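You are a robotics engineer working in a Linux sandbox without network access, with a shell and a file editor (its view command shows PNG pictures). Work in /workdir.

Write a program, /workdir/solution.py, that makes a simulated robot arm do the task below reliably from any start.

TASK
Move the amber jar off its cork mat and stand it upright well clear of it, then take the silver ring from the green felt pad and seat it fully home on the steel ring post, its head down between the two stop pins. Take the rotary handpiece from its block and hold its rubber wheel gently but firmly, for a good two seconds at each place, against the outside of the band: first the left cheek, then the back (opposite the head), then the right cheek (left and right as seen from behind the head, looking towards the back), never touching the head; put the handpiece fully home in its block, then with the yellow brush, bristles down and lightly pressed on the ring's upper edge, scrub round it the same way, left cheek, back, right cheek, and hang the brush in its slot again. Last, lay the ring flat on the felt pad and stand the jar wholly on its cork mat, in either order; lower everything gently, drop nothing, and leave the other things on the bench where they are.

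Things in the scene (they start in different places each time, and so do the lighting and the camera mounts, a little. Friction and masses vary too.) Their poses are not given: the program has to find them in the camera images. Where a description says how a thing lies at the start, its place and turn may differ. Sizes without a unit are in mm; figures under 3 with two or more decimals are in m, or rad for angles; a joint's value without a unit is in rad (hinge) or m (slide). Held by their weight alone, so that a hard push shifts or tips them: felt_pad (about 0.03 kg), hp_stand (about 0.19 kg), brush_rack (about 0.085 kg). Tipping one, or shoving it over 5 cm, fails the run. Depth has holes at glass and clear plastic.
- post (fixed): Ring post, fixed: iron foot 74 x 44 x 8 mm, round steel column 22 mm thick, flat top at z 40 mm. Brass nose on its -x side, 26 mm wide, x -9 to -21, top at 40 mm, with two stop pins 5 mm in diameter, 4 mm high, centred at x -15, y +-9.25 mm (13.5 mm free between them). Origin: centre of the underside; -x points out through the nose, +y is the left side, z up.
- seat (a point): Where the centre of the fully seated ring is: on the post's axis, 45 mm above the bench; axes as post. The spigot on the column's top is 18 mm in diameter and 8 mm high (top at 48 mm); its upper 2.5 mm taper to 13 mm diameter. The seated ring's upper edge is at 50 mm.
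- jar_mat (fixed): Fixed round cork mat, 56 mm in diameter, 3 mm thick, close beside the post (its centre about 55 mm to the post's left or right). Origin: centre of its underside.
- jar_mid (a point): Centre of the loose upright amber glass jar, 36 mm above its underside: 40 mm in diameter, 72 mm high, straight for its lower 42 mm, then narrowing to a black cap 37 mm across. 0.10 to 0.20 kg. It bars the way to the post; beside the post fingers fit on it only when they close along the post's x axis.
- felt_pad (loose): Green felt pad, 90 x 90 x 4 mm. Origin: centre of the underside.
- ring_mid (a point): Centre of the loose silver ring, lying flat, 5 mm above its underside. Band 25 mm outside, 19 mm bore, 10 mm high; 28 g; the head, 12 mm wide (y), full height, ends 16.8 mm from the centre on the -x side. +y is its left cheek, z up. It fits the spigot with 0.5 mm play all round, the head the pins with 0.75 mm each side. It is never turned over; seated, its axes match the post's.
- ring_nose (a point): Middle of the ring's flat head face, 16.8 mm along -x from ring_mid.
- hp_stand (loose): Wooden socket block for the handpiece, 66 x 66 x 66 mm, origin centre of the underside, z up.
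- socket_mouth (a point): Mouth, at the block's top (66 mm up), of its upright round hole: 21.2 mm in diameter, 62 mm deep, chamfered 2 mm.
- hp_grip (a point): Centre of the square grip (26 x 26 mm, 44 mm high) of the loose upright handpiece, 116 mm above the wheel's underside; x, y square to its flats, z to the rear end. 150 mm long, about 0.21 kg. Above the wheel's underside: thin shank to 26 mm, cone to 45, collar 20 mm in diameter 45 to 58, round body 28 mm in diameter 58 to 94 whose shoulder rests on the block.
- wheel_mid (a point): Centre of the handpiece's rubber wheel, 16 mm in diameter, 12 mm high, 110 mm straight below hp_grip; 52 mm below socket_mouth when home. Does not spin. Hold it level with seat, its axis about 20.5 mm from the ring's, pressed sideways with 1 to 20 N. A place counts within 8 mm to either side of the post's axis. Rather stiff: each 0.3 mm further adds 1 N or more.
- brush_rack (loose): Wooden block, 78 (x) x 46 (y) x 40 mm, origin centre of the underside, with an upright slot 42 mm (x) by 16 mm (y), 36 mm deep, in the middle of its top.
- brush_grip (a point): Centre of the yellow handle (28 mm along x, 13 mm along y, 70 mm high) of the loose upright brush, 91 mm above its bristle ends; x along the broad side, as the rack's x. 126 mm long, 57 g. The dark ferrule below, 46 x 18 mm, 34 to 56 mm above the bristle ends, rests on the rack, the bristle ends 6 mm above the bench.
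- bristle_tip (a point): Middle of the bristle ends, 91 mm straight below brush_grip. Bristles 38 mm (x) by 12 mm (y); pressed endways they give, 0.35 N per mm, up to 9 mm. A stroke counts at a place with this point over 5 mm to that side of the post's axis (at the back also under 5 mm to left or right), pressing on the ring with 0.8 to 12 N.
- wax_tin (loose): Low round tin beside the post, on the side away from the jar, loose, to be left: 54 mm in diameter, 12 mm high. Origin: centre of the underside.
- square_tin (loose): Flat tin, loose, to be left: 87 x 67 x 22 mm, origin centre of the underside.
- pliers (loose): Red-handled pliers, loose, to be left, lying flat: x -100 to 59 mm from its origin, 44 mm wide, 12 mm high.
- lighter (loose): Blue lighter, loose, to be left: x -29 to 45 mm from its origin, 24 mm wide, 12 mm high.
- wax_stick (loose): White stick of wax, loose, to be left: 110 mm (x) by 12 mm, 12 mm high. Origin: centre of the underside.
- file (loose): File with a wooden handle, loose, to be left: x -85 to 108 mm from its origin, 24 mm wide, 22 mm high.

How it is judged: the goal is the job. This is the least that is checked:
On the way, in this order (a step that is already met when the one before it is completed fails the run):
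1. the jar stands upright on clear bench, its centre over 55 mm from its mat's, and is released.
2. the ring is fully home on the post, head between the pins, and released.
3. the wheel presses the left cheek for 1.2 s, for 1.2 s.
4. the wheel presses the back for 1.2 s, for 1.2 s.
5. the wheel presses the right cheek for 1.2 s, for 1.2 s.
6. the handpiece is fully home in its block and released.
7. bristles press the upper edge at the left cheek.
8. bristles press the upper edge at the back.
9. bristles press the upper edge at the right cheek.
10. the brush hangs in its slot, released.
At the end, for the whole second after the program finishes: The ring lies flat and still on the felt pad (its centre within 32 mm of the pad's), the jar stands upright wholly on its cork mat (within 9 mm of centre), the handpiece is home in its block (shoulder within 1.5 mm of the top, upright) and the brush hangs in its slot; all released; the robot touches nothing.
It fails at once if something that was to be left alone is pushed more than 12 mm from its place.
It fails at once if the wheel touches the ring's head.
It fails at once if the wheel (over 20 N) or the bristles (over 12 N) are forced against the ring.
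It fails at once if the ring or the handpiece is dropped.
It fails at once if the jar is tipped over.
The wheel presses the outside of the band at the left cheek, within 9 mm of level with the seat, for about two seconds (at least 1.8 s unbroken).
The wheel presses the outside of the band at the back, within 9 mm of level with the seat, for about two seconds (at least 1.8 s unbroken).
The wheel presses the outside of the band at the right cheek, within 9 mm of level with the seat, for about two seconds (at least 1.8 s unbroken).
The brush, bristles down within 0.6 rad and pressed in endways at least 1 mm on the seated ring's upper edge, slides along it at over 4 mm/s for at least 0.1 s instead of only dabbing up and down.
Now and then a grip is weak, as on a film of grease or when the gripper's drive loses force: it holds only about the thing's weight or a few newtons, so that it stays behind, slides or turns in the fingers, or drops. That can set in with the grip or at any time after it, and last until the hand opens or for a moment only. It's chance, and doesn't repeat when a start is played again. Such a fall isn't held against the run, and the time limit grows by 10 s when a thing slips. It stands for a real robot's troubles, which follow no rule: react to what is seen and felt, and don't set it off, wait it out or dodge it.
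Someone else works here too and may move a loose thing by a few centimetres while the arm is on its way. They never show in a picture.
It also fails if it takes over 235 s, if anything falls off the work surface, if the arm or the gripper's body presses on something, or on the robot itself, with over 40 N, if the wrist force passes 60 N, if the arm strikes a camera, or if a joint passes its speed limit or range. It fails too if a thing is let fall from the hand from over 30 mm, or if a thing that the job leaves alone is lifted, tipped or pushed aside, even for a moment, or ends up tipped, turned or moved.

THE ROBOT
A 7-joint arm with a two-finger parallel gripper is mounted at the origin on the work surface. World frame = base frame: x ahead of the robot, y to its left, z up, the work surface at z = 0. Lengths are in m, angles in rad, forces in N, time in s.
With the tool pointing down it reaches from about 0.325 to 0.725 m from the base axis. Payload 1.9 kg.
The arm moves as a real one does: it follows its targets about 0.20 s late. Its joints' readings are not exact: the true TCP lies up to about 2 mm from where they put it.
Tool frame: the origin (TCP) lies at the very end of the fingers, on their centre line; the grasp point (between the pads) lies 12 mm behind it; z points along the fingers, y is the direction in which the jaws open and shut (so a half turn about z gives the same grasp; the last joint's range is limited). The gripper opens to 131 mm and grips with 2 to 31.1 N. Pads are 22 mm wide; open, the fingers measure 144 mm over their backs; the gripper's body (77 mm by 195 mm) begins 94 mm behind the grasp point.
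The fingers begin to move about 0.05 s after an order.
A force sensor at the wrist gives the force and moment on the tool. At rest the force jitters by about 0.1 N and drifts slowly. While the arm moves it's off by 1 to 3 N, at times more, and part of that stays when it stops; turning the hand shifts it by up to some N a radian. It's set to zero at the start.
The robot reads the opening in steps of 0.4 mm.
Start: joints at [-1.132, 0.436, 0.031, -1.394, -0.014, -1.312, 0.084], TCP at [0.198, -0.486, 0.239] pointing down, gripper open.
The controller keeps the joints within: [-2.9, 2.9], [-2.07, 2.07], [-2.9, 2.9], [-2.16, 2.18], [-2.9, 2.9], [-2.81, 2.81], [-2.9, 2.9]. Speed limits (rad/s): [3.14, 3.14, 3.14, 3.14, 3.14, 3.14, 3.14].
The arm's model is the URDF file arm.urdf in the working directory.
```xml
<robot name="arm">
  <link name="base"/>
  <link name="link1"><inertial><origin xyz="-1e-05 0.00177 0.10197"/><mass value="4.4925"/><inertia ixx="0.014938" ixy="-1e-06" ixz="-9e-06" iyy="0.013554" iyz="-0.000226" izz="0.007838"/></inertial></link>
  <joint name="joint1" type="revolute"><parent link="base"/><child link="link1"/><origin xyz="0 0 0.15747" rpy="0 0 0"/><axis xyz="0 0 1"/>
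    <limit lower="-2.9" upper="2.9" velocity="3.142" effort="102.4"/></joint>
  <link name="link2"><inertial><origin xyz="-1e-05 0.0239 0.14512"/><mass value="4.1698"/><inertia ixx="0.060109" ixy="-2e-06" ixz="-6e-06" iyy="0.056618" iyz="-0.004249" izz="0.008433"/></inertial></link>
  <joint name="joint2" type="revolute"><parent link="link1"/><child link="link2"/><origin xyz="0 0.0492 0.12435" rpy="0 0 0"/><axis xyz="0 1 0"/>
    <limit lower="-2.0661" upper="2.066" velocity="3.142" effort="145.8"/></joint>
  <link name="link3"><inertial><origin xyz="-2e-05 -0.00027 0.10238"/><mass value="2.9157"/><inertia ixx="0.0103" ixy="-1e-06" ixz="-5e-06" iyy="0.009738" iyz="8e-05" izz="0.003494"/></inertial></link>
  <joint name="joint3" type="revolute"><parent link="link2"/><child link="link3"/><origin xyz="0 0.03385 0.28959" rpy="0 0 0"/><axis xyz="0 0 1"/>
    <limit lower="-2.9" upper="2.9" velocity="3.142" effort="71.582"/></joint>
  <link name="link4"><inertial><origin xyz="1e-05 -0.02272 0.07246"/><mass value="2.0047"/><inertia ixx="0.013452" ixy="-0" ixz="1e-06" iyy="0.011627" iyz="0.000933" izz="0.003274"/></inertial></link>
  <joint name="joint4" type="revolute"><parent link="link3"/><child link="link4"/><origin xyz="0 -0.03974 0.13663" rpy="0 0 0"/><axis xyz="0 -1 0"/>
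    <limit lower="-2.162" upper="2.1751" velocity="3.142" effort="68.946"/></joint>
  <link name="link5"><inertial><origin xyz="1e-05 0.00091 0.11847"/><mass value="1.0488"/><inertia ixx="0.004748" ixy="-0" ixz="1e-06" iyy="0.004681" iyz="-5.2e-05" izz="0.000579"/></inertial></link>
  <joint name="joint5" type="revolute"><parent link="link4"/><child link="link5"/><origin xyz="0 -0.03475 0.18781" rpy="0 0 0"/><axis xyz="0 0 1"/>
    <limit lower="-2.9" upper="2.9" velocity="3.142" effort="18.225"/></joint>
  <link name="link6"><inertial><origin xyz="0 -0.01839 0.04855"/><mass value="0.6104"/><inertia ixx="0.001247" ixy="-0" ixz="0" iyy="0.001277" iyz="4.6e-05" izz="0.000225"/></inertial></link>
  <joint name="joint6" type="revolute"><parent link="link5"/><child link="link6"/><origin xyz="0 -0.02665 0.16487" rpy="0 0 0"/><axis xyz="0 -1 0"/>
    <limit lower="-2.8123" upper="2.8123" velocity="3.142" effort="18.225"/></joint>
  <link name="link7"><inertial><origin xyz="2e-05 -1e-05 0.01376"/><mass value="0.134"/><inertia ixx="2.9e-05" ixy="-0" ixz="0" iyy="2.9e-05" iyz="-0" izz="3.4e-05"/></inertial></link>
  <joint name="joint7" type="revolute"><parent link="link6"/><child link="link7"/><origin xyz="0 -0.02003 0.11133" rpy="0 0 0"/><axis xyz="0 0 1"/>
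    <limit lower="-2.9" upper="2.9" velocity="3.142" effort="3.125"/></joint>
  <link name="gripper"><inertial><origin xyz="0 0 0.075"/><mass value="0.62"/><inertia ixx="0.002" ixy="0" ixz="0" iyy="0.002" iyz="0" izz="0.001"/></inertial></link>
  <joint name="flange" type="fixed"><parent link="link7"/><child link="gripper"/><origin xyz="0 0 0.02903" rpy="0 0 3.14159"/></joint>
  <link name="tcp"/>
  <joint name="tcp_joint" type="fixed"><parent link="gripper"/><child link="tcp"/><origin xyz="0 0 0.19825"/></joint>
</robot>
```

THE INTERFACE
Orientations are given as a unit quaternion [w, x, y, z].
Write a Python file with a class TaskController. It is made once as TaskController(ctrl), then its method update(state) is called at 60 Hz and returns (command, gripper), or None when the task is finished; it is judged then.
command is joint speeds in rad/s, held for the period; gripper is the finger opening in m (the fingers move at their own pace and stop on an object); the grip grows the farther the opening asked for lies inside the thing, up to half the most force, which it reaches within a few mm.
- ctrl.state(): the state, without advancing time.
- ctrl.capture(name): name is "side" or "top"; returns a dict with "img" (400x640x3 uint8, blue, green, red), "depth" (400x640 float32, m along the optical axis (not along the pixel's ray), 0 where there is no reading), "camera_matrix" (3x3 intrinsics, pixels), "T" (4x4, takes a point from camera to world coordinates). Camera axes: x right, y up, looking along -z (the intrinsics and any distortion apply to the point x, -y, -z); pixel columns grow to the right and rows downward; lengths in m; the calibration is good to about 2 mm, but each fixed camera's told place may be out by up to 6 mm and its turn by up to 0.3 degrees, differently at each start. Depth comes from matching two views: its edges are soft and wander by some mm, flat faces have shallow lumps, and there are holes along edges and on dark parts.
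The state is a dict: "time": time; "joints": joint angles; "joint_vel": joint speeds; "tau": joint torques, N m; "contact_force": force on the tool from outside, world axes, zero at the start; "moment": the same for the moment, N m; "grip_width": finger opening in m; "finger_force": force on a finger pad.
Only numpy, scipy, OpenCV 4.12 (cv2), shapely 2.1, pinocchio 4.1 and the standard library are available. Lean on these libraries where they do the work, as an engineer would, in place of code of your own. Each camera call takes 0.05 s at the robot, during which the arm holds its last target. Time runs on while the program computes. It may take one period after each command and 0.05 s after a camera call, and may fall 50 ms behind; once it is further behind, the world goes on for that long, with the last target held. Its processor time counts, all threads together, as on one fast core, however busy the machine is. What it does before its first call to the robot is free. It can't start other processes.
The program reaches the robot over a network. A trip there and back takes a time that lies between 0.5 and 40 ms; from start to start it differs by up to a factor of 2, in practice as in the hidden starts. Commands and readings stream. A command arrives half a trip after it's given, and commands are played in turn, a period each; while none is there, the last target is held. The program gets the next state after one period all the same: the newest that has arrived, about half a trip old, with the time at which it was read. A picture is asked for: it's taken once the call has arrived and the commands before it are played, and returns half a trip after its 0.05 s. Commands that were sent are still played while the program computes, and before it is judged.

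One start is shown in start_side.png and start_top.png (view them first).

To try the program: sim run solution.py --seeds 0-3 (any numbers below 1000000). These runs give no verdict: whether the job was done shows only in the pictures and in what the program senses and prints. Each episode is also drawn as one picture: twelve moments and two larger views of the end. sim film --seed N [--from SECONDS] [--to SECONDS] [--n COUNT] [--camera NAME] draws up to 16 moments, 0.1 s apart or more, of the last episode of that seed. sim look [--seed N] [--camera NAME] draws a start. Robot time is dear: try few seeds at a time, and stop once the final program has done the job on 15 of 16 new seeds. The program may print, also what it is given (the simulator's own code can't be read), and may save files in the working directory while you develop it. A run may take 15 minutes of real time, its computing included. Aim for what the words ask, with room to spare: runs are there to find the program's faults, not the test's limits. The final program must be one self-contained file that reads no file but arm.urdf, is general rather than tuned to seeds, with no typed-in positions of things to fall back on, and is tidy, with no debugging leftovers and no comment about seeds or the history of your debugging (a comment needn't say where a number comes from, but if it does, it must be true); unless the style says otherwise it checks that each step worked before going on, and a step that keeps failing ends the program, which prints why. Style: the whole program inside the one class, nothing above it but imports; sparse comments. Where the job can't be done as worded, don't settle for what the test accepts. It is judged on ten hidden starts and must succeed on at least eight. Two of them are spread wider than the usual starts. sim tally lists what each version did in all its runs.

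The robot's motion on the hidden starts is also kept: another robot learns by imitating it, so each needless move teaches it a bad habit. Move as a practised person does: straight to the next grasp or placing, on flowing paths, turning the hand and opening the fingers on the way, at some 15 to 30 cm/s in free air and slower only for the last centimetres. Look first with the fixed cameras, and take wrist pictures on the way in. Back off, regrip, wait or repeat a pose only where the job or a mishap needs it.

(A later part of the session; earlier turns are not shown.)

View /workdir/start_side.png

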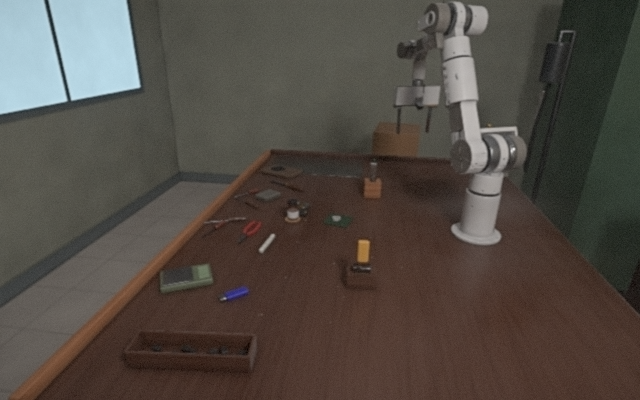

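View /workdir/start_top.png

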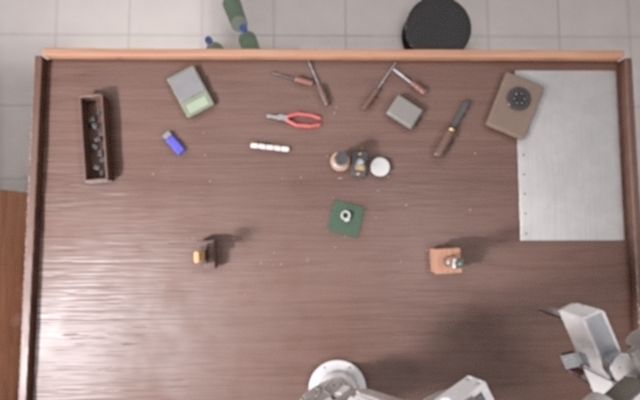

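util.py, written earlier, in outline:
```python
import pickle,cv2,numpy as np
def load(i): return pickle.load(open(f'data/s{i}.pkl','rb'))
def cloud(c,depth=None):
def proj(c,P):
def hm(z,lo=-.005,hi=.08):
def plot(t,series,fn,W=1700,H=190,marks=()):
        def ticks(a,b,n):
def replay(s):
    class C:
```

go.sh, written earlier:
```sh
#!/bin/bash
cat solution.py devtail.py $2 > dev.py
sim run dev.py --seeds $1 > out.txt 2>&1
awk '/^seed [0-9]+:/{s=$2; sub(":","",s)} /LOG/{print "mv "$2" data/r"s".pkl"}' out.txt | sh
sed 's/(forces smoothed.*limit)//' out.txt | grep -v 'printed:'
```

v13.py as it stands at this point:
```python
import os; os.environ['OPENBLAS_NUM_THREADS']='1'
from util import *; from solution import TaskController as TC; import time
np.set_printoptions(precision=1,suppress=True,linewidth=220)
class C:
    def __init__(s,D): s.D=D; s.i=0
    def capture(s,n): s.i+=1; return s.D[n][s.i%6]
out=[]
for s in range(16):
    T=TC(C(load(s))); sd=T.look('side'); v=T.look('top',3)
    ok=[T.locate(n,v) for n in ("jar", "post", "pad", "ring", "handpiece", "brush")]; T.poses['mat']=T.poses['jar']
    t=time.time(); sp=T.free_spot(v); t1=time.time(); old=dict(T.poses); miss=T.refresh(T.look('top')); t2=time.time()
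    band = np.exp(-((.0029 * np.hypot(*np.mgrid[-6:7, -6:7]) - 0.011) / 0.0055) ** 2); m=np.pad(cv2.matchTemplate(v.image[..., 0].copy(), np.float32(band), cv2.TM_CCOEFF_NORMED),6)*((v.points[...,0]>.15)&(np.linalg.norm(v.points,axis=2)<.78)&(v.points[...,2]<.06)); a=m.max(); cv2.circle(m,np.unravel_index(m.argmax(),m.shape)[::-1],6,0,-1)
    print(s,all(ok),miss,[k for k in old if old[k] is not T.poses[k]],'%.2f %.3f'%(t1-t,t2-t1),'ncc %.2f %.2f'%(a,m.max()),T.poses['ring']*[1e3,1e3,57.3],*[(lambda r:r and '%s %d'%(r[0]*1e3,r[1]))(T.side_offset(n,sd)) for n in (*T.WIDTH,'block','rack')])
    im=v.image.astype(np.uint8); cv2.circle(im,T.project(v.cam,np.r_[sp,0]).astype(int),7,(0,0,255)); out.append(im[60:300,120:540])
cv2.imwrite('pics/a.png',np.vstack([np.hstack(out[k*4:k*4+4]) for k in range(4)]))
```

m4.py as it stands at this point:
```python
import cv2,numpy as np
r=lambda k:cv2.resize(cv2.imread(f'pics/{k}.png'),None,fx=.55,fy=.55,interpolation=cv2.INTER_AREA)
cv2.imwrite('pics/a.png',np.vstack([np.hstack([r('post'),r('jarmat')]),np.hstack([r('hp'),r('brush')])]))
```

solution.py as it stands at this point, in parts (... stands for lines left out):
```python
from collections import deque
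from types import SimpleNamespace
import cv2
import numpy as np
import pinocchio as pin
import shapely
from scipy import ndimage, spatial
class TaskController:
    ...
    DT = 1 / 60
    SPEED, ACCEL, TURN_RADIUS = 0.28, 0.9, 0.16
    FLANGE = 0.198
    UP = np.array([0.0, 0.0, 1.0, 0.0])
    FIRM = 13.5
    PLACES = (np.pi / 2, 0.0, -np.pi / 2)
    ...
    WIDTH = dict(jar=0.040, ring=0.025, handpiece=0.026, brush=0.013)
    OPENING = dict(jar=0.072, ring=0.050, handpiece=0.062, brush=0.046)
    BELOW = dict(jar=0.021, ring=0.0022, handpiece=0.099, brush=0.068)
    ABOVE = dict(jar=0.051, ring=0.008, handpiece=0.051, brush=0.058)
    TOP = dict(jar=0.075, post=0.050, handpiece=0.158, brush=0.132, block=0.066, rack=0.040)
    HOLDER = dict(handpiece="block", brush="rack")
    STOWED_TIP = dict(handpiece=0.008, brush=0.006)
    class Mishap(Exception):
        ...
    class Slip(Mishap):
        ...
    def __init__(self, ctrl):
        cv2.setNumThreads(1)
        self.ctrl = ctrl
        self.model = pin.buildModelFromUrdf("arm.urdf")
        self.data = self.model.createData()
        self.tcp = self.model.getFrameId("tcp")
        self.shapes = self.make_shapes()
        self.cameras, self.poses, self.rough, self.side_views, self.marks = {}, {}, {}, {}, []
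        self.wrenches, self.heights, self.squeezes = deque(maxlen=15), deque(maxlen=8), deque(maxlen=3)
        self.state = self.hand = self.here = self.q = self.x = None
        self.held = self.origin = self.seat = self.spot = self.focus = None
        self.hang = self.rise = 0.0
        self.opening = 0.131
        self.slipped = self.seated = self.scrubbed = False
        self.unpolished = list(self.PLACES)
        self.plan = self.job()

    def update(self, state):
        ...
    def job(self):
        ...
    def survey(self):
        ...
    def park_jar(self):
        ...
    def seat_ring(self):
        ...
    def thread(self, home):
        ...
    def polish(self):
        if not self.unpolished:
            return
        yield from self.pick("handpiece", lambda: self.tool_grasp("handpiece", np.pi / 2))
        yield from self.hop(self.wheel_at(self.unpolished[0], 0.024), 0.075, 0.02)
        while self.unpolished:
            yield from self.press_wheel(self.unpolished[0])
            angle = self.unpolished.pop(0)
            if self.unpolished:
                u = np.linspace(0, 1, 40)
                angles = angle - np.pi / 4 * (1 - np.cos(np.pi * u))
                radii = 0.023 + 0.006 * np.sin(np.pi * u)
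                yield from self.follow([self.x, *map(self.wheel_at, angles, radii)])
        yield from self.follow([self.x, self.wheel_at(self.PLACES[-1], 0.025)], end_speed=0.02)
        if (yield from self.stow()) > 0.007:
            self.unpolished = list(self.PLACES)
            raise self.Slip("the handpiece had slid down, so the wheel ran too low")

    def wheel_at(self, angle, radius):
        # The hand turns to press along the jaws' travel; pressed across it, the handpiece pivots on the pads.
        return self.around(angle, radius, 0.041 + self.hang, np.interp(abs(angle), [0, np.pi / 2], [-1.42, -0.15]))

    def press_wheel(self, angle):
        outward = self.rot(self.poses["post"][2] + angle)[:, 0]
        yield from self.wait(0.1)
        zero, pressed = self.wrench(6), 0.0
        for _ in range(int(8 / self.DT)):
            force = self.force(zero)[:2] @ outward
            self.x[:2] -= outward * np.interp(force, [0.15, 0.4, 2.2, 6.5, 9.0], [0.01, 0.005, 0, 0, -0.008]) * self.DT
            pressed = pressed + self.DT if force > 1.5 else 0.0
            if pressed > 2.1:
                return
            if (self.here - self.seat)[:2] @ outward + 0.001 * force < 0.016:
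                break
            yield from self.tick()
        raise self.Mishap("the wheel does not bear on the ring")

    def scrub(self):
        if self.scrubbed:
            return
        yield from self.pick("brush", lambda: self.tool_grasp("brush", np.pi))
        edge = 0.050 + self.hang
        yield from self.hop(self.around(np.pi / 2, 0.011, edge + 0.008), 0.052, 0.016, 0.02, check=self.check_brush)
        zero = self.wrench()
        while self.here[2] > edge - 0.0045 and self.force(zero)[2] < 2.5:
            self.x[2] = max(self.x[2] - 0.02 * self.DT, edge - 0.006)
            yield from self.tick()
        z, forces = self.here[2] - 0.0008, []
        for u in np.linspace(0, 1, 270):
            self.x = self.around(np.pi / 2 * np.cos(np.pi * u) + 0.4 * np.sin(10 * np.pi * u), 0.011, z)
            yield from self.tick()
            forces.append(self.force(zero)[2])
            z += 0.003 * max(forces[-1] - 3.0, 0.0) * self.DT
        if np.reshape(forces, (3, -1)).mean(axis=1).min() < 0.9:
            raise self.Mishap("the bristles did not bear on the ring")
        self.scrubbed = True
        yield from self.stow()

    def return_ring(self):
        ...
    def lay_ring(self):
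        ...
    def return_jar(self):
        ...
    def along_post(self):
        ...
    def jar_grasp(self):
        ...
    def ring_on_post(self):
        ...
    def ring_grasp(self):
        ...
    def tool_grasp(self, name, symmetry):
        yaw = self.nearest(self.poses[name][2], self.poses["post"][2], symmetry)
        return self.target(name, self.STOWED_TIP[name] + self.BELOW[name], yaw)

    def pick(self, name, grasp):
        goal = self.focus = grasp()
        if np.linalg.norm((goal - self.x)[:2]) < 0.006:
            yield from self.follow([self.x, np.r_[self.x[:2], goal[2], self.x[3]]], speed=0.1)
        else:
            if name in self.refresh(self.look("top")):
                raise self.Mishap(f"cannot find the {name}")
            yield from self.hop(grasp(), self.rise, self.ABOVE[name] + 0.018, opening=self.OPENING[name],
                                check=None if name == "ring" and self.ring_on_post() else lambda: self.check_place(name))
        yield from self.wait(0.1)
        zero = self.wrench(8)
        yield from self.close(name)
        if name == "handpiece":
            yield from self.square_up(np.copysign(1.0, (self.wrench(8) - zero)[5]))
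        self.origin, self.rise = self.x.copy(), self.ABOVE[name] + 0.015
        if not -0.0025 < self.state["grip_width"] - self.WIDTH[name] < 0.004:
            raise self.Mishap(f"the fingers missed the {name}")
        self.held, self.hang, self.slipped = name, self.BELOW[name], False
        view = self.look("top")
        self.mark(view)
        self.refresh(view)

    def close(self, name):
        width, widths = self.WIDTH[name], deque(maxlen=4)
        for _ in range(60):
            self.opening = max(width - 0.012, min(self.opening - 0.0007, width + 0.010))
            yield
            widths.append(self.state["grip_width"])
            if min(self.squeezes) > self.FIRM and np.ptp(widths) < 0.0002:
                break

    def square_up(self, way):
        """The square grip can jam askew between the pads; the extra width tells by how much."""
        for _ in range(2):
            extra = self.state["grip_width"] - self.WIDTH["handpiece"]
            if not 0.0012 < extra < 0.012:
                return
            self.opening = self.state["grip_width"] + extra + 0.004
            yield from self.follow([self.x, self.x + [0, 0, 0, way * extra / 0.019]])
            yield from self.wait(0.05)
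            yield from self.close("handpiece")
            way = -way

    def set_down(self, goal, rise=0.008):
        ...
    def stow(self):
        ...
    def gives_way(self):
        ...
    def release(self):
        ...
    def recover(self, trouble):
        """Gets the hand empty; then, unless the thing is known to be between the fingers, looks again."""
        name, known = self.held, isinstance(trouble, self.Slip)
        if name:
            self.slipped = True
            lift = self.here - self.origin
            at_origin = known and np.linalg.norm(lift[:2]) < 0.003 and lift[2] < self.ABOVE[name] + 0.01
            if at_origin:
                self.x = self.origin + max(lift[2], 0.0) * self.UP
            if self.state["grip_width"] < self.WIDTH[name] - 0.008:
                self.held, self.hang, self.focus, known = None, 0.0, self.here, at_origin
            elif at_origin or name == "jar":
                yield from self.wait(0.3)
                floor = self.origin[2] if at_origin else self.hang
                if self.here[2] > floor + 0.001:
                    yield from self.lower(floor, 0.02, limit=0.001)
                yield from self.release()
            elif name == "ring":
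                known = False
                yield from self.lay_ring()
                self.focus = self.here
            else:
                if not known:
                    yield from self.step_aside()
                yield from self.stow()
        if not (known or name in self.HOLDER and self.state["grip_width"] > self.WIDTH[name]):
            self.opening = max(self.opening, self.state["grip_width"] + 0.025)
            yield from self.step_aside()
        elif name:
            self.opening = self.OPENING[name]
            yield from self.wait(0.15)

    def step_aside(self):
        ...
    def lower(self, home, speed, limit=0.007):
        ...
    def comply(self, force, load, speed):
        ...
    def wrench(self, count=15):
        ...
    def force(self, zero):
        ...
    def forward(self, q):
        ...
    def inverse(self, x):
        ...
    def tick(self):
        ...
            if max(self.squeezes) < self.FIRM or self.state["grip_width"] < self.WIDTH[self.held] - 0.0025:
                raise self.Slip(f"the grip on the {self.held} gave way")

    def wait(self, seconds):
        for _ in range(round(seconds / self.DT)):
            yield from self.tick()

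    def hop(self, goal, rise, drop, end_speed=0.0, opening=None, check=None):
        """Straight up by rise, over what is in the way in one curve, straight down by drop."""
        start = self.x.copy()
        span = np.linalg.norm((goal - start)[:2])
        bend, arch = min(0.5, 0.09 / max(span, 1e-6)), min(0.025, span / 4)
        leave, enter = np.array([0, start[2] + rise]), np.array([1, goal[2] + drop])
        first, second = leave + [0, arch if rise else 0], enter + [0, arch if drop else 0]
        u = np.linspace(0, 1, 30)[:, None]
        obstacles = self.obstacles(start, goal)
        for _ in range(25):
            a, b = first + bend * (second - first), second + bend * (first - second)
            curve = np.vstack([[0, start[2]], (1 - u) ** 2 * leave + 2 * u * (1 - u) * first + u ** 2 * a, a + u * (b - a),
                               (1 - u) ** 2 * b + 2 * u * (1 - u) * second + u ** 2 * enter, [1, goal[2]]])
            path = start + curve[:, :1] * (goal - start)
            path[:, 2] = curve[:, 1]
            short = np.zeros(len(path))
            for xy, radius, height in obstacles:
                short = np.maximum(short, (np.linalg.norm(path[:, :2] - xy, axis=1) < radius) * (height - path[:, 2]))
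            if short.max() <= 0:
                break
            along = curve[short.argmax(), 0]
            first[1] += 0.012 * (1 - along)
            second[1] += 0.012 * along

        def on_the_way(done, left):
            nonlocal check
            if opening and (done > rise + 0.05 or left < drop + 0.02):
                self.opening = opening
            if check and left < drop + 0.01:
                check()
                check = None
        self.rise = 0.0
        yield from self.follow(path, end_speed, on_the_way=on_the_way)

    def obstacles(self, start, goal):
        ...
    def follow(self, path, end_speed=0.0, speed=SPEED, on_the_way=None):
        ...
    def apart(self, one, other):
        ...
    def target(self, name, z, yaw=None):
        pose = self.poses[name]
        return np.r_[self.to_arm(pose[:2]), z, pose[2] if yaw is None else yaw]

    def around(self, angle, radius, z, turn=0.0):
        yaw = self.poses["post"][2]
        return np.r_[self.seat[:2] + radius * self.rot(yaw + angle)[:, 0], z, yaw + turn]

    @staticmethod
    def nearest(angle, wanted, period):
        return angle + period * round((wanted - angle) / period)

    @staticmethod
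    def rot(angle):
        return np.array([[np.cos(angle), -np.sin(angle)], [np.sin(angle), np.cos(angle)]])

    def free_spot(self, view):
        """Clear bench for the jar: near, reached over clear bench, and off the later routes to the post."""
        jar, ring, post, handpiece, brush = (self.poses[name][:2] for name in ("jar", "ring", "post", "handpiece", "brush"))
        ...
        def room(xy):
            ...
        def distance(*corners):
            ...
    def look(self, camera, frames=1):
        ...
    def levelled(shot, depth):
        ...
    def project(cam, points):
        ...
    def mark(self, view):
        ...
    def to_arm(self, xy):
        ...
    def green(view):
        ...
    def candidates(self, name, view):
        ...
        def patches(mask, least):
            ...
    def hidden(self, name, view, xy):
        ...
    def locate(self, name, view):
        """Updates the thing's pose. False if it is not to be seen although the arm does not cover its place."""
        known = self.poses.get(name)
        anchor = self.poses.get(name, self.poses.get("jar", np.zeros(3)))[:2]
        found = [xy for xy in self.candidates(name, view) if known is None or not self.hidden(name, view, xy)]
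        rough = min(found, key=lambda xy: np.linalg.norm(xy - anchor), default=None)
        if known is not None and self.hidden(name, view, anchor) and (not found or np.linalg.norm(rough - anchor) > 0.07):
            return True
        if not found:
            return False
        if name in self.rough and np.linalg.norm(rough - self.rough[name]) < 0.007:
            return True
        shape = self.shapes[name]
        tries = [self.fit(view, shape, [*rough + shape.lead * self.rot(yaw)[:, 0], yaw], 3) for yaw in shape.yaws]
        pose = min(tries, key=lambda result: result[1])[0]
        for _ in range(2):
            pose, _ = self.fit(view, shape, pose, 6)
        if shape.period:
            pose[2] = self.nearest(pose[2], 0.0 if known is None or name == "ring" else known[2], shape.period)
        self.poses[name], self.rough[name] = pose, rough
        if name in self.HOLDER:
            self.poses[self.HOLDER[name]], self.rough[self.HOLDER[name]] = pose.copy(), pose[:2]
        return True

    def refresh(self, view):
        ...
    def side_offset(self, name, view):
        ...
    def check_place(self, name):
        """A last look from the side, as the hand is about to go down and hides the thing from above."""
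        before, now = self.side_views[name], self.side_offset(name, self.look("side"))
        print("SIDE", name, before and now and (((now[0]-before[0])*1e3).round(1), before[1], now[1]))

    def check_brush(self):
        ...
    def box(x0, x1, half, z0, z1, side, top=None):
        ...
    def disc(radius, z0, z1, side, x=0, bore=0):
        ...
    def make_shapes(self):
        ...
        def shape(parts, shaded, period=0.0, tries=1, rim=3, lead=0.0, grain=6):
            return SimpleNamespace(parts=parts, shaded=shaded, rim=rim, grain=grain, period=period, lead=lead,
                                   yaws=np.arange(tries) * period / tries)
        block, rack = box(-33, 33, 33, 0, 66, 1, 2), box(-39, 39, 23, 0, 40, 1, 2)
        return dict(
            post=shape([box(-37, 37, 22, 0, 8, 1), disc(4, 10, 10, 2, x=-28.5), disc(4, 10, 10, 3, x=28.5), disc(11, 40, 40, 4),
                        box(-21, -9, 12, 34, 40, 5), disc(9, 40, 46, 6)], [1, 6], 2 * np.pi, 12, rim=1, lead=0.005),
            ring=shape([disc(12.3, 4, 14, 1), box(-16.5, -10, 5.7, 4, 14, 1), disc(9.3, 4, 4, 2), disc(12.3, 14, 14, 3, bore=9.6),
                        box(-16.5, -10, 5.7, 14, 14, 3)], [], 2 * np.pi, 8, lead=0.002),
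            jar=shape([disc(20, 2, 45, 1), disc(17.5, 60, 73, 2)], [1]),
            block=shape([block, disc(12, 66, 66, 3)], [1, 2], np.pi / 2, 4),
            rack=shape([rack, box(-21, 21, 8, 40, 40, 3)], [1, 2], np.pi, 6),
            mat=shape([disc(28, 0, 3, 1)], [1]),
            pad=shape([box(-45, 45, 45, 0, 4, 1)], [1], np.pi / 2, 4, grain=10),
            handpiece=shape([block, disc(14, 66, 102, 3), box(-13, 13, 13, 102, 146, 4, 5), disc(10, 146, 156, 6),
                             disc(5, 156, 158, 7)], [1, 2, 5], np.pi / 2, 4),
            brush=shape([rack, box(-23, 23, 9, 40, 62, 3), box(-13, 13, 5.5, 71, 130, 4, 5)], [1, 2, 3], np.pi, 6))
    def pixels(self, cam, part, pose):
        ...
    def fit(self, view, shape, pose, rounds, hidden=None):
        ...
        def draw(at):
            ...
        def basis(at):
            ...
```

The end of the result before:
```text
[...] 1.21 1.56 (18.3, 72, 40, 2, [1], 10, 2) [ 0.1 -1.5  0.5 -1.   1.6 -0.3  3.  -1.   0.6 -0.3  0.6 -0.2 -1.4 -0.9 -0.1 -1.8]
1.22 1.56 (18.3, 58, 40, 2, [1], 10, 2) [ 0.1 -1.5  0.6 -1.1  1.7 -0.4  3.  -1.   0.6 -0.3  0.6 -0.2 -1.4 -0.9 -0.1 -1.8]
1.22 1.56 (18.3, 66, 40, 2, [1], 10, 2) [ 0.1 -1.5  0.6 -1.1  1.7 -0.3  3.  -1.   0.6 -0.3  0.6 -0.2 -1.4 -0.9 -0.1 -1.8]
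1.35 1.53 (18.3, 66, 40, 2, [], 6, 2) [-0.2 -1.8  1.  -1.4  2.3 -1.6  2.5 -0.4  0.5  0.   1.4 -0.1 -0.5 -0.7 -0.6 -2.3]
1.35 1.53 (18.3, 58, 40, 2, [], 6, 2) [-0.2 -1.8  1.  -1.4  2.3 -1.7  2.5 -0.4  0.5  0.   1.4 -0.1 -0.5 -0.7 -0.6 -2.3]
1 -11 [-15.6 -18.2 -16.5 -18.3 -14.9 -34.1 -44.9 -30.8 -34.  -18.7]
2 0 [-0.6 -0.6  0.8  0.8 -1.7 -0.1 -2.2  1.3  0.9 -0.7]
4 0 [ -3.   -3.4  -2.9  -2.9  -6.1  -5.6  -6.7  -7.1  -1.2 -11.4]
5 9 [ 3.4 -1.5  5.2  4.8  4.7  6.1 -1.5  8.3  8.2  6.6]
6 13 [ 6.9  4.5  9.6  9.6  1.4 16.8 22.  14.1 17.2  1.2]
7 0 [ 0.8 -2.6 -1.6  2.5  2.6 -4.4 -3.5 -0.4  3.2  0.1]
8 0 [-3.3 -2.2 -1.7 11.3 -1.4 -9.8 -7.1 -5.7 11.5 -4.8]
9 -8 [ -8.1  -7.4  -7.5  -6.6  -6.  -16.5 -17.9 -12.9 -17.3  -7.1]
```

```bash
cd /workdir; cat > v16.py <<'E'
import os; os.environ['OPENBLAS_NUM_THREADS']='1'
from util import *
np.set_printoptions(precision=1,suppress=True,linewidth=220); out=[]
for s in (1,2,4,5,6,7,8,9):
    R,T,V=replay(s); L=R['log']; at=lambda t:min(L,key=lambda l:abs(l['time']-t)); o=[]; col=[]
    for n,st,v in V:
        l=at(st['time'])
        if n=='top' and 'stow' in l['where']:
            h=T.HOLDER[l['held']]; T.rough={}; r=T.locate(h,v); o.append((h,r,(T.poses[h]-T.poses[l['held']])*[1e3,1e3,57.3],(T.rough.get(h,np.nan)-T.poses[l['held']][:2])*1e3))
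        if n=='side' and l['held'] and not l['where'].startswith('scrub/stow'):
            i=[id(x) for x in L].index(id(l)); p=L[i+2]['here'][:3]; u,w=T.project(v.cam,p).astype(int); sl=np.s_[w-15:w+55,u-22:u+22]
            a=np.hstack([(v.image[sl]*1.4).clip(0,255).astype(np.uint8),hm(v.points[sl][...,1]-p[1],-.08,.08)]); col.append(cv2.resize(a,None,fx=2.6,fy=2.6,interpolation=cv2.INTER_NEAREST))
            o.append([(round(L[k]['time']-l['time'],3),round((L[k]['here'][2]-l['here'][2])*1e3)) for k in range(i+1,i+4)])
    out.append(np.vstack(col)); print(s,*o)
cv2.imwrite('pics/a.png',np.hstack(out))
E
python3 v16.py | sed 's/array//g'
```

View /workdir/pics/a.png

```text
1 ('block', True, ([-1.1,  0.4,  2.9]), ([-4.8,  1.6])) [(0.075, -2), (0.092, -3), (0.108, -4)] [(0.083, -3), (0.1, -4), (0.117, -5)] ('rack', True, ([-1.4, -1.2, -0.7]), ([-5.7, -3.9]))
2 ('block', True, ([-2. , -0.6,  0.9]), ([-3.9, -5.1])) [(0.083, -4), (0.1, -5), (0.117, -5)] [(0.075, -3), (0.092, -4), (0.108, -5)] ('rack', True, ([-0.9,  2.3, -0.2]), ([-0.6,  1.1]))
4 ('block', True, ([-3.3, -1.5, -0.2]), ([-3.4, -5.2])) [(0.083, -3), (0.1, -4), (0.117, -5)] [(0.083, -4), (0.1, -5), (0.117, -6)] ('rack', True, ([-1.5,  2.5, -0.9]), ([-2.9,  0.3]))
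5 ('block', True, ([-2. ,  2.1,  0.2]), ([-1.8,  1.5])) [(0.083, -2), (0.1, -3), (0.117, -4)] [(0.083, -3), (0.1, -4), (0.117, -5)] ('rack', True, ([-0.6, -1. ,  0.8]), ([-2.9, -2.4]))
6 ('block', True, ([-1.7, -1.1, -0.8]), ([-0.8, -4.6])) [(0.075, -3), (0.092, -3), (0.108, -4)] [(0.083, -3), (0.1, -4), (0.117, -5)] ('rack', True, ([0.6, 0.4, 0.8]), ([-3. , -0.9]))
7 ('block', True, ([0., 0., 0.]), ([nan, nan])) [(0.075, -1), (0.092, -1), (0.108, -2)] [(0.083, -4), (0.1, -5), (0.117, -6)] ('rack', True, ([-0.6,  1.1, -0.2]), ([-2.8,  0.1]))
8 ('block', True, ([-2.6, -1.9,  1. ]), ([-2.9, -4.4])) [(0.083, -2), (0.1, -3), (0.117, -3)] [(0.083, -3), (0.1, -4), (0.117, -5)] ('rack', True, ([-0.4,  1.3,  1.4]), ([-0.7, -3. ]))
9 ('block', True, ([-0.9, -1.4,  1.1]), ([-4.1, -5.6])) [(0.083, -3), (0.1, -4), (0.117, -4)] [(0.083, -3), (0.1, -4), (0.117, -5)] ('rack', True, ([ 0.3,  2.1, -0.7]), ([ 0. , -1.1]))
```

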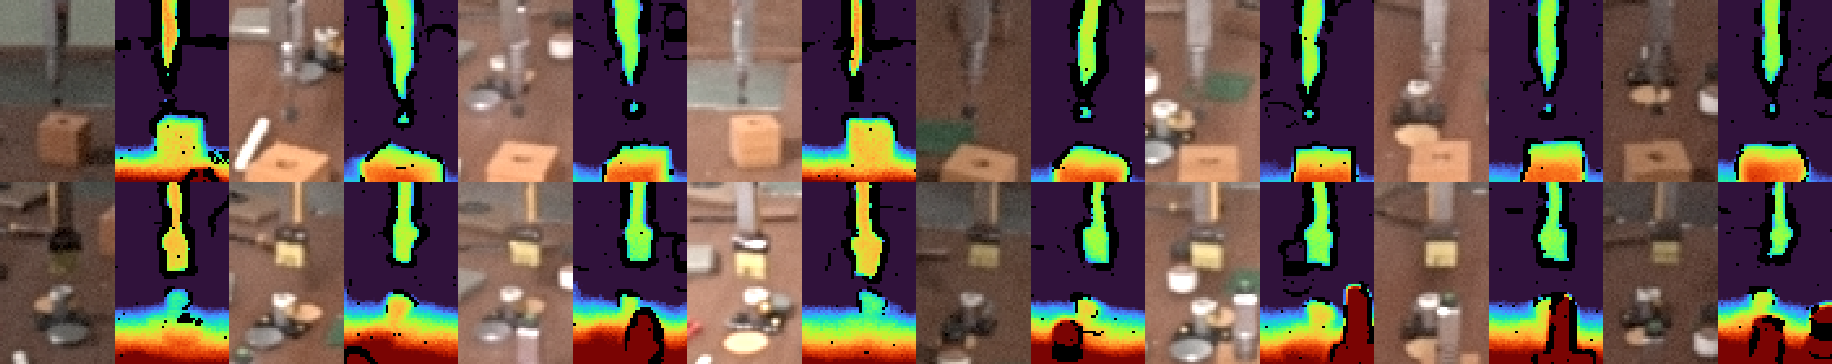

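```bash
cd /workdir; python3 - <<'E'
s=open('solution.py').read()
def rep(a,b):
    global s
    assert s.count(a)==1,(a,s.count(a)); s=s.replace(a,b)
rep("jar=shape([disc(20, 2, 45, 1), disc(17.5, 60, 73, 2)], [1]),","jar=shape([disc(20, 4, 40, 1), disc(19.5, 41, 46, 2), disc(18.3, 60, 73, 2)], [1], rim=2),")
rep("            brush=shape(","""            flats=shape([disc(14, 66, 102, 1), box(-12.5, 12.5, 12.5, 102, 146, 2, 3), disc(12, 146, 156, 4),
                         disc(5, 156, 158, 5)], [], np.pi / 2, rim=2, grain=4),
            brush=shape(""")
rep("""pose.copy(), pose[:2]
        return True""","""pose.copy(), pose[:2]
        if name == "handpiece":
            self.twists[name] = np.clip(self.fit(view, self.shapes["flats"], pose, 3)[0][2] - pose[2], -0.19, 0.19)
        return True""")
rep("self.nearest(self.poses[name][2], self.poses[\"post\"][2], symmetry)","self.nearest(self.poses[name][2] + self.twists.get(name, 0.0), self.poses[\"post\"][2], symmetry)")
rep("self.cameras, self.poses, self.rough, self.side_views, self.marks = {}, {}, {}, {}, []","self.cameras, self.poses, self.rough, self.twists, self.side_views, self.marks = {}, {}, {}, {}, {}, []")
rep("""        found = [xy for xy in self.candidates(name, view) if known is None or not self.hidden(name, view, xy)]
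        rough = min(found, key=lambda xy: np.linalg.norm(xy - anchor), default=None)
        if known is not None and self.hidden(name, view, anchor) and (not found or np.linalg.norm(rough - anchor) > 0.07):
            return True
        if not found:
            return False
        if name in self.rough and np.linalg.norm(rough - self.rough[name]) < 0.007:
            return True
""","""        covered = known is not None and self.hidden(name, view, anchor)
        within = np.inf if known is None or name == "ring" and not covered else 0.09
        found = [xy for xy in self.candidates(name, view) if np.linalg.norm(xy - anchor) < within]
        if not found:
            return covered
        rough = min(found, key=lambda xy: np.linalg.norm(xy - anchor))
        unmoved = np.linalg.norm(rough - self.rough.get(name, np.inf)) < (0.006 if name == "ring" else 0.011)
        if unmoved or known is not None and self.hidden(name, view, rough):
            return True
""")
a=s.index('        print("SIDE"'); b=s.index("    @staticmethod\n    def box")
s=s[:a]+'''        if before is None or now is None or before[1] < 10 or now[1] < 10 and name != "ring":
            return
        share = min(before[1], now[1]) / max(before[1], now[1])
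        allowed = np.array([0.011, 0.013]) + (1 - share) * (0.06 if name in ("block", "rack") else 0.02)
        if (abs(now[0] - before[0]) > allowed).any() or name == "ring" and now[1] < 0.3 * before[1]:
            self.side_views[name] = None
            raise self.Mishap(f"the {name} has been moved")

    def check_brush(self):
        """Looks for bristles where there should be air, in case the brush has slid down unfelt."""
        p = self.look("side").points
        below = (abs(p[..., :2] - self.x[:2]) < [0.03, 0.04]).all(axis=2)
        if (below & (p[..., 2] > self.TOP["post"] + 0.008) & (p[..., 2] < self.here[2] - self.hang - 0.011)).sum() > 12:
            raise self.Slip("the brush has slid down")

'''+s[b:]
rep('''        yield from self.wait(0.1)
        zero = self.wrench(8)
        yield from self.close(name)
''','''        yield from self.wait(0.1)
        self.opening = self.WIDTH[name] + 0.012
        yield from self.wait(0.05)
        view, zero = self.look("top"), self.wrench(8)
        self.mark(view)
        self.refresh(view)
        yield from self.close(name)
''')
rep('''False
        view = self.look("top")
        self.mark(view)
        self.refresh(view)
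''','''False
''')
rep("width + 0.010))","width + 0.006))")
rep('''                yield from self.wait(0.3)
                floor = self.origin[2] if at_origin else self.hang
                if self.here[2] > floor + 0.001:
''','''                while np.linalg.norm((self.x - self.here)[:3]) > 0.002 or np.ptp(self.heights) > 0.0005:
                    yield
                floor = self.origin[2] if at_origin else self.hang
                if self.here[2] > floor + 0.001:
''')
rep("0.0012 < extra","0.0018 < extra")
open('solution.py','w').write(s)
E
cat > v17.py <<'E'
import os; os.environ['OPENBLAS_NUM_THREADS']='1'
from util import *
from types import SimpleNamespace as NS
np.set_printoptions(precision=1,suppress=True,linewidth=220); E={}
for s in (1,2,4,5,6,7,8,9):
    R,T,V=replay(s); L=R['log']; at=lambda t:min(L,key=lambda l:abs(l['time']-t)); box,disc=T.box,T.disc
    block, rack = box(-33, 33, 33, 0, 66, 1, 2), box(-39, 39, 23, 0, 40, 1, 2)
    var={'block':[([block],[1,2],6),([block],[1,2],4),([block,disc(12,66,66,3)],[1,2,3],6),([block,disc(12.5,66,66,3),disc(9,50,50,4)],[1,2],6),([block,disc(15,66,66,3)],[1,2,3],4)],'rack':[([rack],[1,2],6),([rack],[1,2],4),([rack,box(-21,21,8,40,40,3)],[1,2,3],6),([rack,box(-21,21,8,40,40,3),box(-20,20,5,30,30,4)],[1,2],6),([rack,box(-21,21,8,40,40,3)],[1,2,3],4)]}
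    for n,st,v in V:
        l=at(st['time'])
        if n=='top' and 'stow' in l['where']:
            h=T.HOLDER[l['held']]; p0=T.poses[l['held']]
            if T.hidden(h,v,p0[:2]): continue
            for k,(pa,sh,g) in enumerate(var[h]):
                p=p0+[-.003,-.002,.1]
                for n in (3,6,6): p,_=T.fit(v,NS(parts=pa,shaded=sh,grain=g,rim=3,period=1),p,n)
                E.setdefault((h,k),[]).append((p-p0)*[1e3,1e3,57.3])
        if n=='side' and l['where'].startswith('scrub/hop'):
            p=v.points; b=(abs(p[..., :2] - l['x'][:2]) < [0.03, 0.04]).all(axis=2)&(p[...,2]>.058); print(s,'tip',round((l['here'][2]-.068)*1e3),np.sort(p[b][:,2])[[0,6,12,24]]*1e3,(l['here']-l['x'])[:3]*1e3)
for k in sorted(E): print(k,np.sqrt((np.array(E[k])**2).mean(0)),abs(np.array(E[k])).max(0))
E
python3 v17.py
```

```text
1 tip 93 [ 83.6  94.3 100.8 108.3] [-12.1  30.5  11.5]
2 tip 93 [ 94.  102.4 107.7 115.4] [-11.3 -28.8  12. ]
4 tip 91 [ 91.1  94.5 100.  109. ] [-24.  -20.9  10. ]
5 tip 93 [ 66.4  86.2  92.7 101.9] [-7.6 30.5 12.4]
6 tip 93 [ 91.6  99.3 105.1 112.6] [-16.6 -28.5  11.3]
7 tip 94 [ 95.9 102.1 107.8 113.6] [ -6.3 -31.7  13.7]
8 tip 92 [ 97.5 101.7 107.9 112.8] [-12.6 -29.7  11.3]
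9 tip 93 [ 98.9 109.5 112.5 123.6] [-22.4 -26.7  11.3]
('block', 0) [2.2 1.9 1.4] [4.  2.6 2.9]
('block', 1) [2.1 1.6 1.3] [3.5 2.4 2.9]
('block', 2) [2.1 1.4 1.4] [3.4 2.  3. ]
('block', 3) [2.  1.1 1.3] [3.1 1.7 2.9]
('block', 4) [2.  1.5 1.4] [3.1 2.3 3.4]
('rack', 0) [1.9 6.5 5.6] [ 3.7 12.6 10.9]
('rack', 1) [2.9 5.7 7. ] [ 5.8 13.2 18.1]
('rack', 2) [0.7 1.  1.1] [1.1 1.5 1.8]
('rack', 3) [0.9 1.2 1.1] [1.6 1.8 1.9]
('rack', 4) [0.9 1.  1.3] [1.5 1.9 2.5]
```

```bash
cd /workdir; cat > ed.py <<'E'
s=open('solution.py').read()
def rep(a,b):
    global s
    assert s.count(a)==1,(a,s.count(a)); s=s.replace(a,b); open('solution.py','w').write(s)
E
python3 - <<'E'
from ed import rep
rep("[block, disc(12, 66, 66, 3)], [1, 2]","[block, disc(12.5, 66, 66, 3), disc(9, 50, 50, 4)], [1, 2]")
rep("box(-21, 21, 8, 40, 40, 3)], [1, 2],","box(-21, 21, 8, 40, 40, 3)], [1, 2, 3],")
rep("abs(p[..., :2] - self.x[:2]) < [0.03, 0.04]","abs(p[..., :2] - (self.x + self.here)[:2] / 2) < 0.03")
rep("self.hang - 0.011)).sum() > 12","self.hang - 0.008)).sum() > 10")
rep("edge + 0.008), 0.052, 0.016, 0.02,","edge + 0.012), 0.052, 0.012, 0.025,")
rep("self.x[2] - 0.02 * self.DT","self.x[2] - 0.025 * self.DT")
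rep("""                while np.linalg.norm((self.x - self.here)[:3]) > 0.002 or np.ptp(self.heights) > 0.0005:
                    yield
""","""                yield from self.settle()
""")
rep("    def hop(self","""    def settle(self):
        for _ in range(50):
            yield
            if np.linalg.norm((self.x - self.here)[:3]) < 0.002 and np.ptp(self.heights) < 0.0005:
                return

    def hop(self""")
E
cat > inj.py <<'E'

_B2=TaskController
class TaskController(_B2):
    _done=set(); _loose=0; _fake=0; _mode=None; _blind=None
    def once(s,k):
        if k in s._done: return False
        s._done.add(k); print('INJECT %.1f'%s.state['time'],k); return True
    def survey(s):
        yield from super().survey()
        s._mode=MODES[int(abs(s._pics[0][2]['T'][0,3])*1e7)]
        if 'yaw' in s._mode: s.poses['ring'][2]+=.13
        if 'xy' in s._mode: s.poses['post'][:2]+=[.003,-.003]
    def hop(s,goal,*a,**k):
        w=s._where()
        for name,step,d in (('jar','park_jar/pick',[-.02,.0]),('ring','seat_ring/pick',[.0,.025]),('handpiece','polish/pick',[.0,-.03]),('block','polish/stow',[.025,0]),('brush','scrub/pick',[.02,.02]),('rack','scrub/stow',[0,.025])):
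            if 'move' in s._mode and w.startswith(step) is False and False: pass
        yield from super().hop(goal,*a,**k)
    def refresh(s,v):
        r=super().refresh(v)
        if 'move' in s._mode:
            import sys; f=sys._getframe(1); name=f.f_locals.get('holder') or f.f_locals.get('name')
            d=dict(jar=[-.02,0],ring=[0,.025],handpiece=[0,-.03],block=[.025,0],brush=[.02,.02],rack=[0,.025]).get(name)
            if d and s.once('move '+name):
                s.poses[name]=s.poses[name]+[*d,0]; s.rough[name]=s.rough[name]+d
                if 'blind' in s._mode: s.side_views[name]=None
        return r
    def update(s,st):
        if s._mode:
            w=s._where(); far=s.held and np.linalg.norm((s.here-s.origin)[:2])>.05
            if 'slide' in s._mode and far and s.once('slide '+s.held): s._loose={'ring':0,'jar':4,'handpiece':3,'brush':4}[s.held]; s._fake=15
            if 'drop' in s._mode and far and s.held=='ring' and s.once('drop '+w[:6]): s._loose=12
            if 'press' in s._mode and 'press_wheel' in w and len(s.unpolished)==2 and np.linalg.norm(st['moment'])>1 and s.once('press'): s._fake=15
        if s._fake: s._fake-=1; st=dict(st,finger_force=min(st['finger_force'],5.))
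        r=super().update(st)
        if s._loose and r:
            s._loose-=1; s._w=s.WIDTH.get(s.held,0) or s._w; r=(r[0],max(r[1],s._w+.001))
        return r
MODES={3621597:'yaw slide',3584331:'xy press',3777929:'move',3451848:'drop',3627450:'move blind'}
E
./go.sh 1-2 inj.py; ./go.sh 4-6 inj.py
```

```text
seed 1: ran (46.83 s, 1.07 s of it while the program computed)
  peaks : {'wrist_N': 6.77, 'joint_speed': 0.5}
    INJECT 6.4 slide jar
    park_jar at 6.4 s: the grip on the jar gave way
    seat_ring at 14.4 s: the grip on the ring gave way
    INJECT 16.0 slide ring
    seat_ring at 16.0 s: the grip on the ring gave way
    INJECT 31.0 slide handpiece
    polish at 31.0 s: the grip on the handpiece gave way
    polish at 39.5 s: the fingers missed the handpiece
    polish at 41.8 s: cannot find the handpiece
    polish at 42.9 s: cannot find the handpiece
    polish at 44.1 s: cannot find the handpiece
    polish at 45.2 s: cannot find the handpiece
    Stopped: polish keeps failing: cannot find the handpiece
    LOG data/run_3621597.pkl t=45.2 j 34.0 | j 0.1 | r -0.0 | SEAT 0.4 1.6s [ 0.4 -0.1  0. ] | h -7.0
    WEAK 6.38-6.62 jar park_jar/set_down/hop/hop/follow ff 5.0
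    WEAK 14.38-14.41 ring seat_ring/hop/hop/follow ff 4.9
    WEAK 16.00-16.23 ring seat_ring/hop/hop/follow ff 5.0
    WEAK 31.00-37.70 handpiece polish/hop/hop/follow ff 0.0
seed 2: ran (82.47 s, 1.09 s of it while the program computed)
  peaks : {'wrist_N': 6.12, 'joint_speed': 0.55}
    MOVED 17.5 jar [-1.8  4.  65.3]
    INJECT 29.3 press
    polish at 29.3 s: the grip on the handpiece gave way
    return_ring at 71.5 s: the grip on the ring gave way
    LOG data/run_3584331.pkl t=81.0 j 0.1 | SEAT 0.3 5.6s [-2.8  2.  -0.5] | h 0.4 | h 0.5 | b 0.2 | r 0.2 | j 0.3
    WEAK 29.28-29.58 handpiece polish/press_wheel ff 5.0
    WEAK 71.42-71.45 ring return_ring/lay_ring/set_down/hop/hop/follow ff 6.5
seed 1 drawn, picture: /workdir/pics/film_37_1.png
seed 2 drawn, picture: /workdir/pics/film_37_2.png
2 run
seed 4: stopped at 149.52 s: the program stopped with an error, or used up its computing time (149.52 s, 1.33 s of it while the program computed)
  peaks : {'wrist_N': 7.69, 'joint_speed': 0.55}
    Traceback (most recent call last):
      File "/workdir/dev.py", line 890, in update
        r=super().update(st)
      File "/workdir/dev.py", line 855, in update
        _p.dump(dict(log=s._log,pics=s._pics,ev=s._ev,poses=s.poses,marks=s.marks,seat=getattr(s,'seat',None)),open(n,'wb'))
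        ~~~~~~~^^^^^^^^^^^^^^^^^^^^^^^^^^^^^^^^^^^^^^^^^^^^^^^^^^^^^^^^^^^^^^^^^^^^^^^^^^^^^^^^^^^^^^^^^^^^^^^^^^^^^^^^^^^^^
    OSError: [Errno 27] File too large
    INJECT 1.5 move jar
    park_jar at 3.8 s: the jar has been moved
    MOVED 6.0 jar [19.8 -0.   0. ]
    INJECT 11.5 move ring
    seat_ring at 13.1 s: the ring has been moved
    MOVED 15.0 jar [-2.6  3.9 51.3]
    MOVED 15.0 ring [ -0.2 -24.9  -3. ]
    INJECT 20.9 move handpiece
    polish at 22.5 s: the handpiece has been moved
    MOVED 24.8 handpiece [-0.  29.9 -0.1]
    polish at 28.2 s: the grip on the handpiece gave way
    INJECT 43.8 move block
    polish at 45.5 s: the block has been moved
    MOVED 48.0 block [-28.4  -1.1   0.4]
    INJECT 55.2 move brush
    scrub at 58.0 s: the brush has been moved
    MOVED 59.9 brush [-20.1 -20.    0.2]
    INJECT 70.8 move rack
    scrub at 72.7 s: the rack has been moved
    scrub at 99.6 s: the brush will not go into its rack
    scrub at 125.6 s: the brush will not go into its rack
    LOG data/run_3777929.pkl t=149.5 j 0.2 | SEAT 0.4 1.6s [ 0.3 -0.5  0. ] | h 2.0 | b 28.7 | b 27.1 | b 26.1 | b 26.6 | b 28.5 | b 28.8 | b 30.5 | b 28.5 | b 28.8 | b 31.1 | b 28.3 | b 27.7 | b 27.5 | b 27.5 | b 30.1 | b 29.4 | b 30.5 | b 30.2 | b 30.1 | b 27.0 | b 25.7 | r 0.3 | j 0.2
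    WEAK 28.20-28.23 handpiece polish/hop/hop/follow ff 7.3
seed 5: stopped at 80.62 s: the program stopped with an error, or used up its computing time (80.62 s, 1.06 s of it while the program computed)
  peaks : {'wrist_N': 6.91, 'joint_speed': 0.55}
    Traceback (most recent call last):
      File "/workdir/dev.py", line 890, in update
        r=super().update(st)
      File "/workdir/dev.py", line 855, in update
        _p.dump(dict(log=s._log,pics=s._pics,ev=s._ev,poses=s.poses,marks=s.marks,seat=getattr(s,'seat',None)),open(n,'wb'))
        ~~~~~~~^^^^^^^^^^^^^^^^^^^^^^^^^^^^^^^^^^^^^^^^^^^^^^^^^^^^^^^^^^^^^^^^^^^^^^^^^^^^^^^^^^^^^^^^^^^^^^^^^^^^^^^^^^^^^
    OSError: [Errno 27] File too large
    INJECT 11.9 drop seat_r
    seat_ring at 12.0 s: the grip on the ring gave way
    INJECT 12.0 drop recove
    MOVED 17.4 ring [89.8 -2.3  5.8]
    INJECT 64.6 drop return
    return_ring at 64.7 s: the grip on the ring gave way
    MOVED 69.6 ring [ 58.2   2.7 -22.3]
    LOG data/run_3451848.pkl t=80.6 j 0.1 | r -1.8 | SEAT 0.2 1.6s [-0.3 -0.1  0. ] | h 0.7 | b 0.2 | r -1.8 | r 0.9 | j 0.2
    WEAK 12.00-15.27 ring seat_ring/hop/hop/follow ff 0.0
    WEAK 64.66-67.44 ring return_ring/lay_ring/set_down/hop/hop/follow ff 0.0
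seed 6: ran (25.65 s, 0.97 s of it while the program computed)
  peaks : {'wrist_N': 42.45, 'joint_speed': 0.41}
    INJECT 1.5 move jar
    park_jar at 4.3 s: bumped into something
    park_jar at 4.4 s: bumped into something
    park_jar at 4.4 s: bumped into something
    park_jar at 4.4 s: bumped into something
    park_jar at 4.6 s: bumped into something
    MOVED 6.7 jar [20.6 -0.5  0. ]
    INJECT 12.0 move ring
    seat_ring at 14.1 s: bumped into something
    MOVED 16.0 ring [  0.2 -35.1   5.8]
    INJECT 21.9 move handpiece
    polish at 24.2 s: bumped into something
    polish at 24.2 s: bumped into something
    polish at 24.2 s: bumped into something
    polish at 24.3 s: bumped into something
    polish at 24.3 s: bumped into something
    polish at 24.3 s: bumped into something
    Stopped: polish keeps failing: bumped into something
    LOG data/run_3627450.pkl t=24.3 j 0.3 | SEAT 0.3 1.5s [-0.1 -0.2 -0. ]
seed 4 drawn, picture: /workdir/pics/film_40_4.png
seed 5 drawn, picture: /workdir/pics/film_40_5.png
seed 6 drawn, picture: /workdir/pics/film_40_6.png
3 run
```

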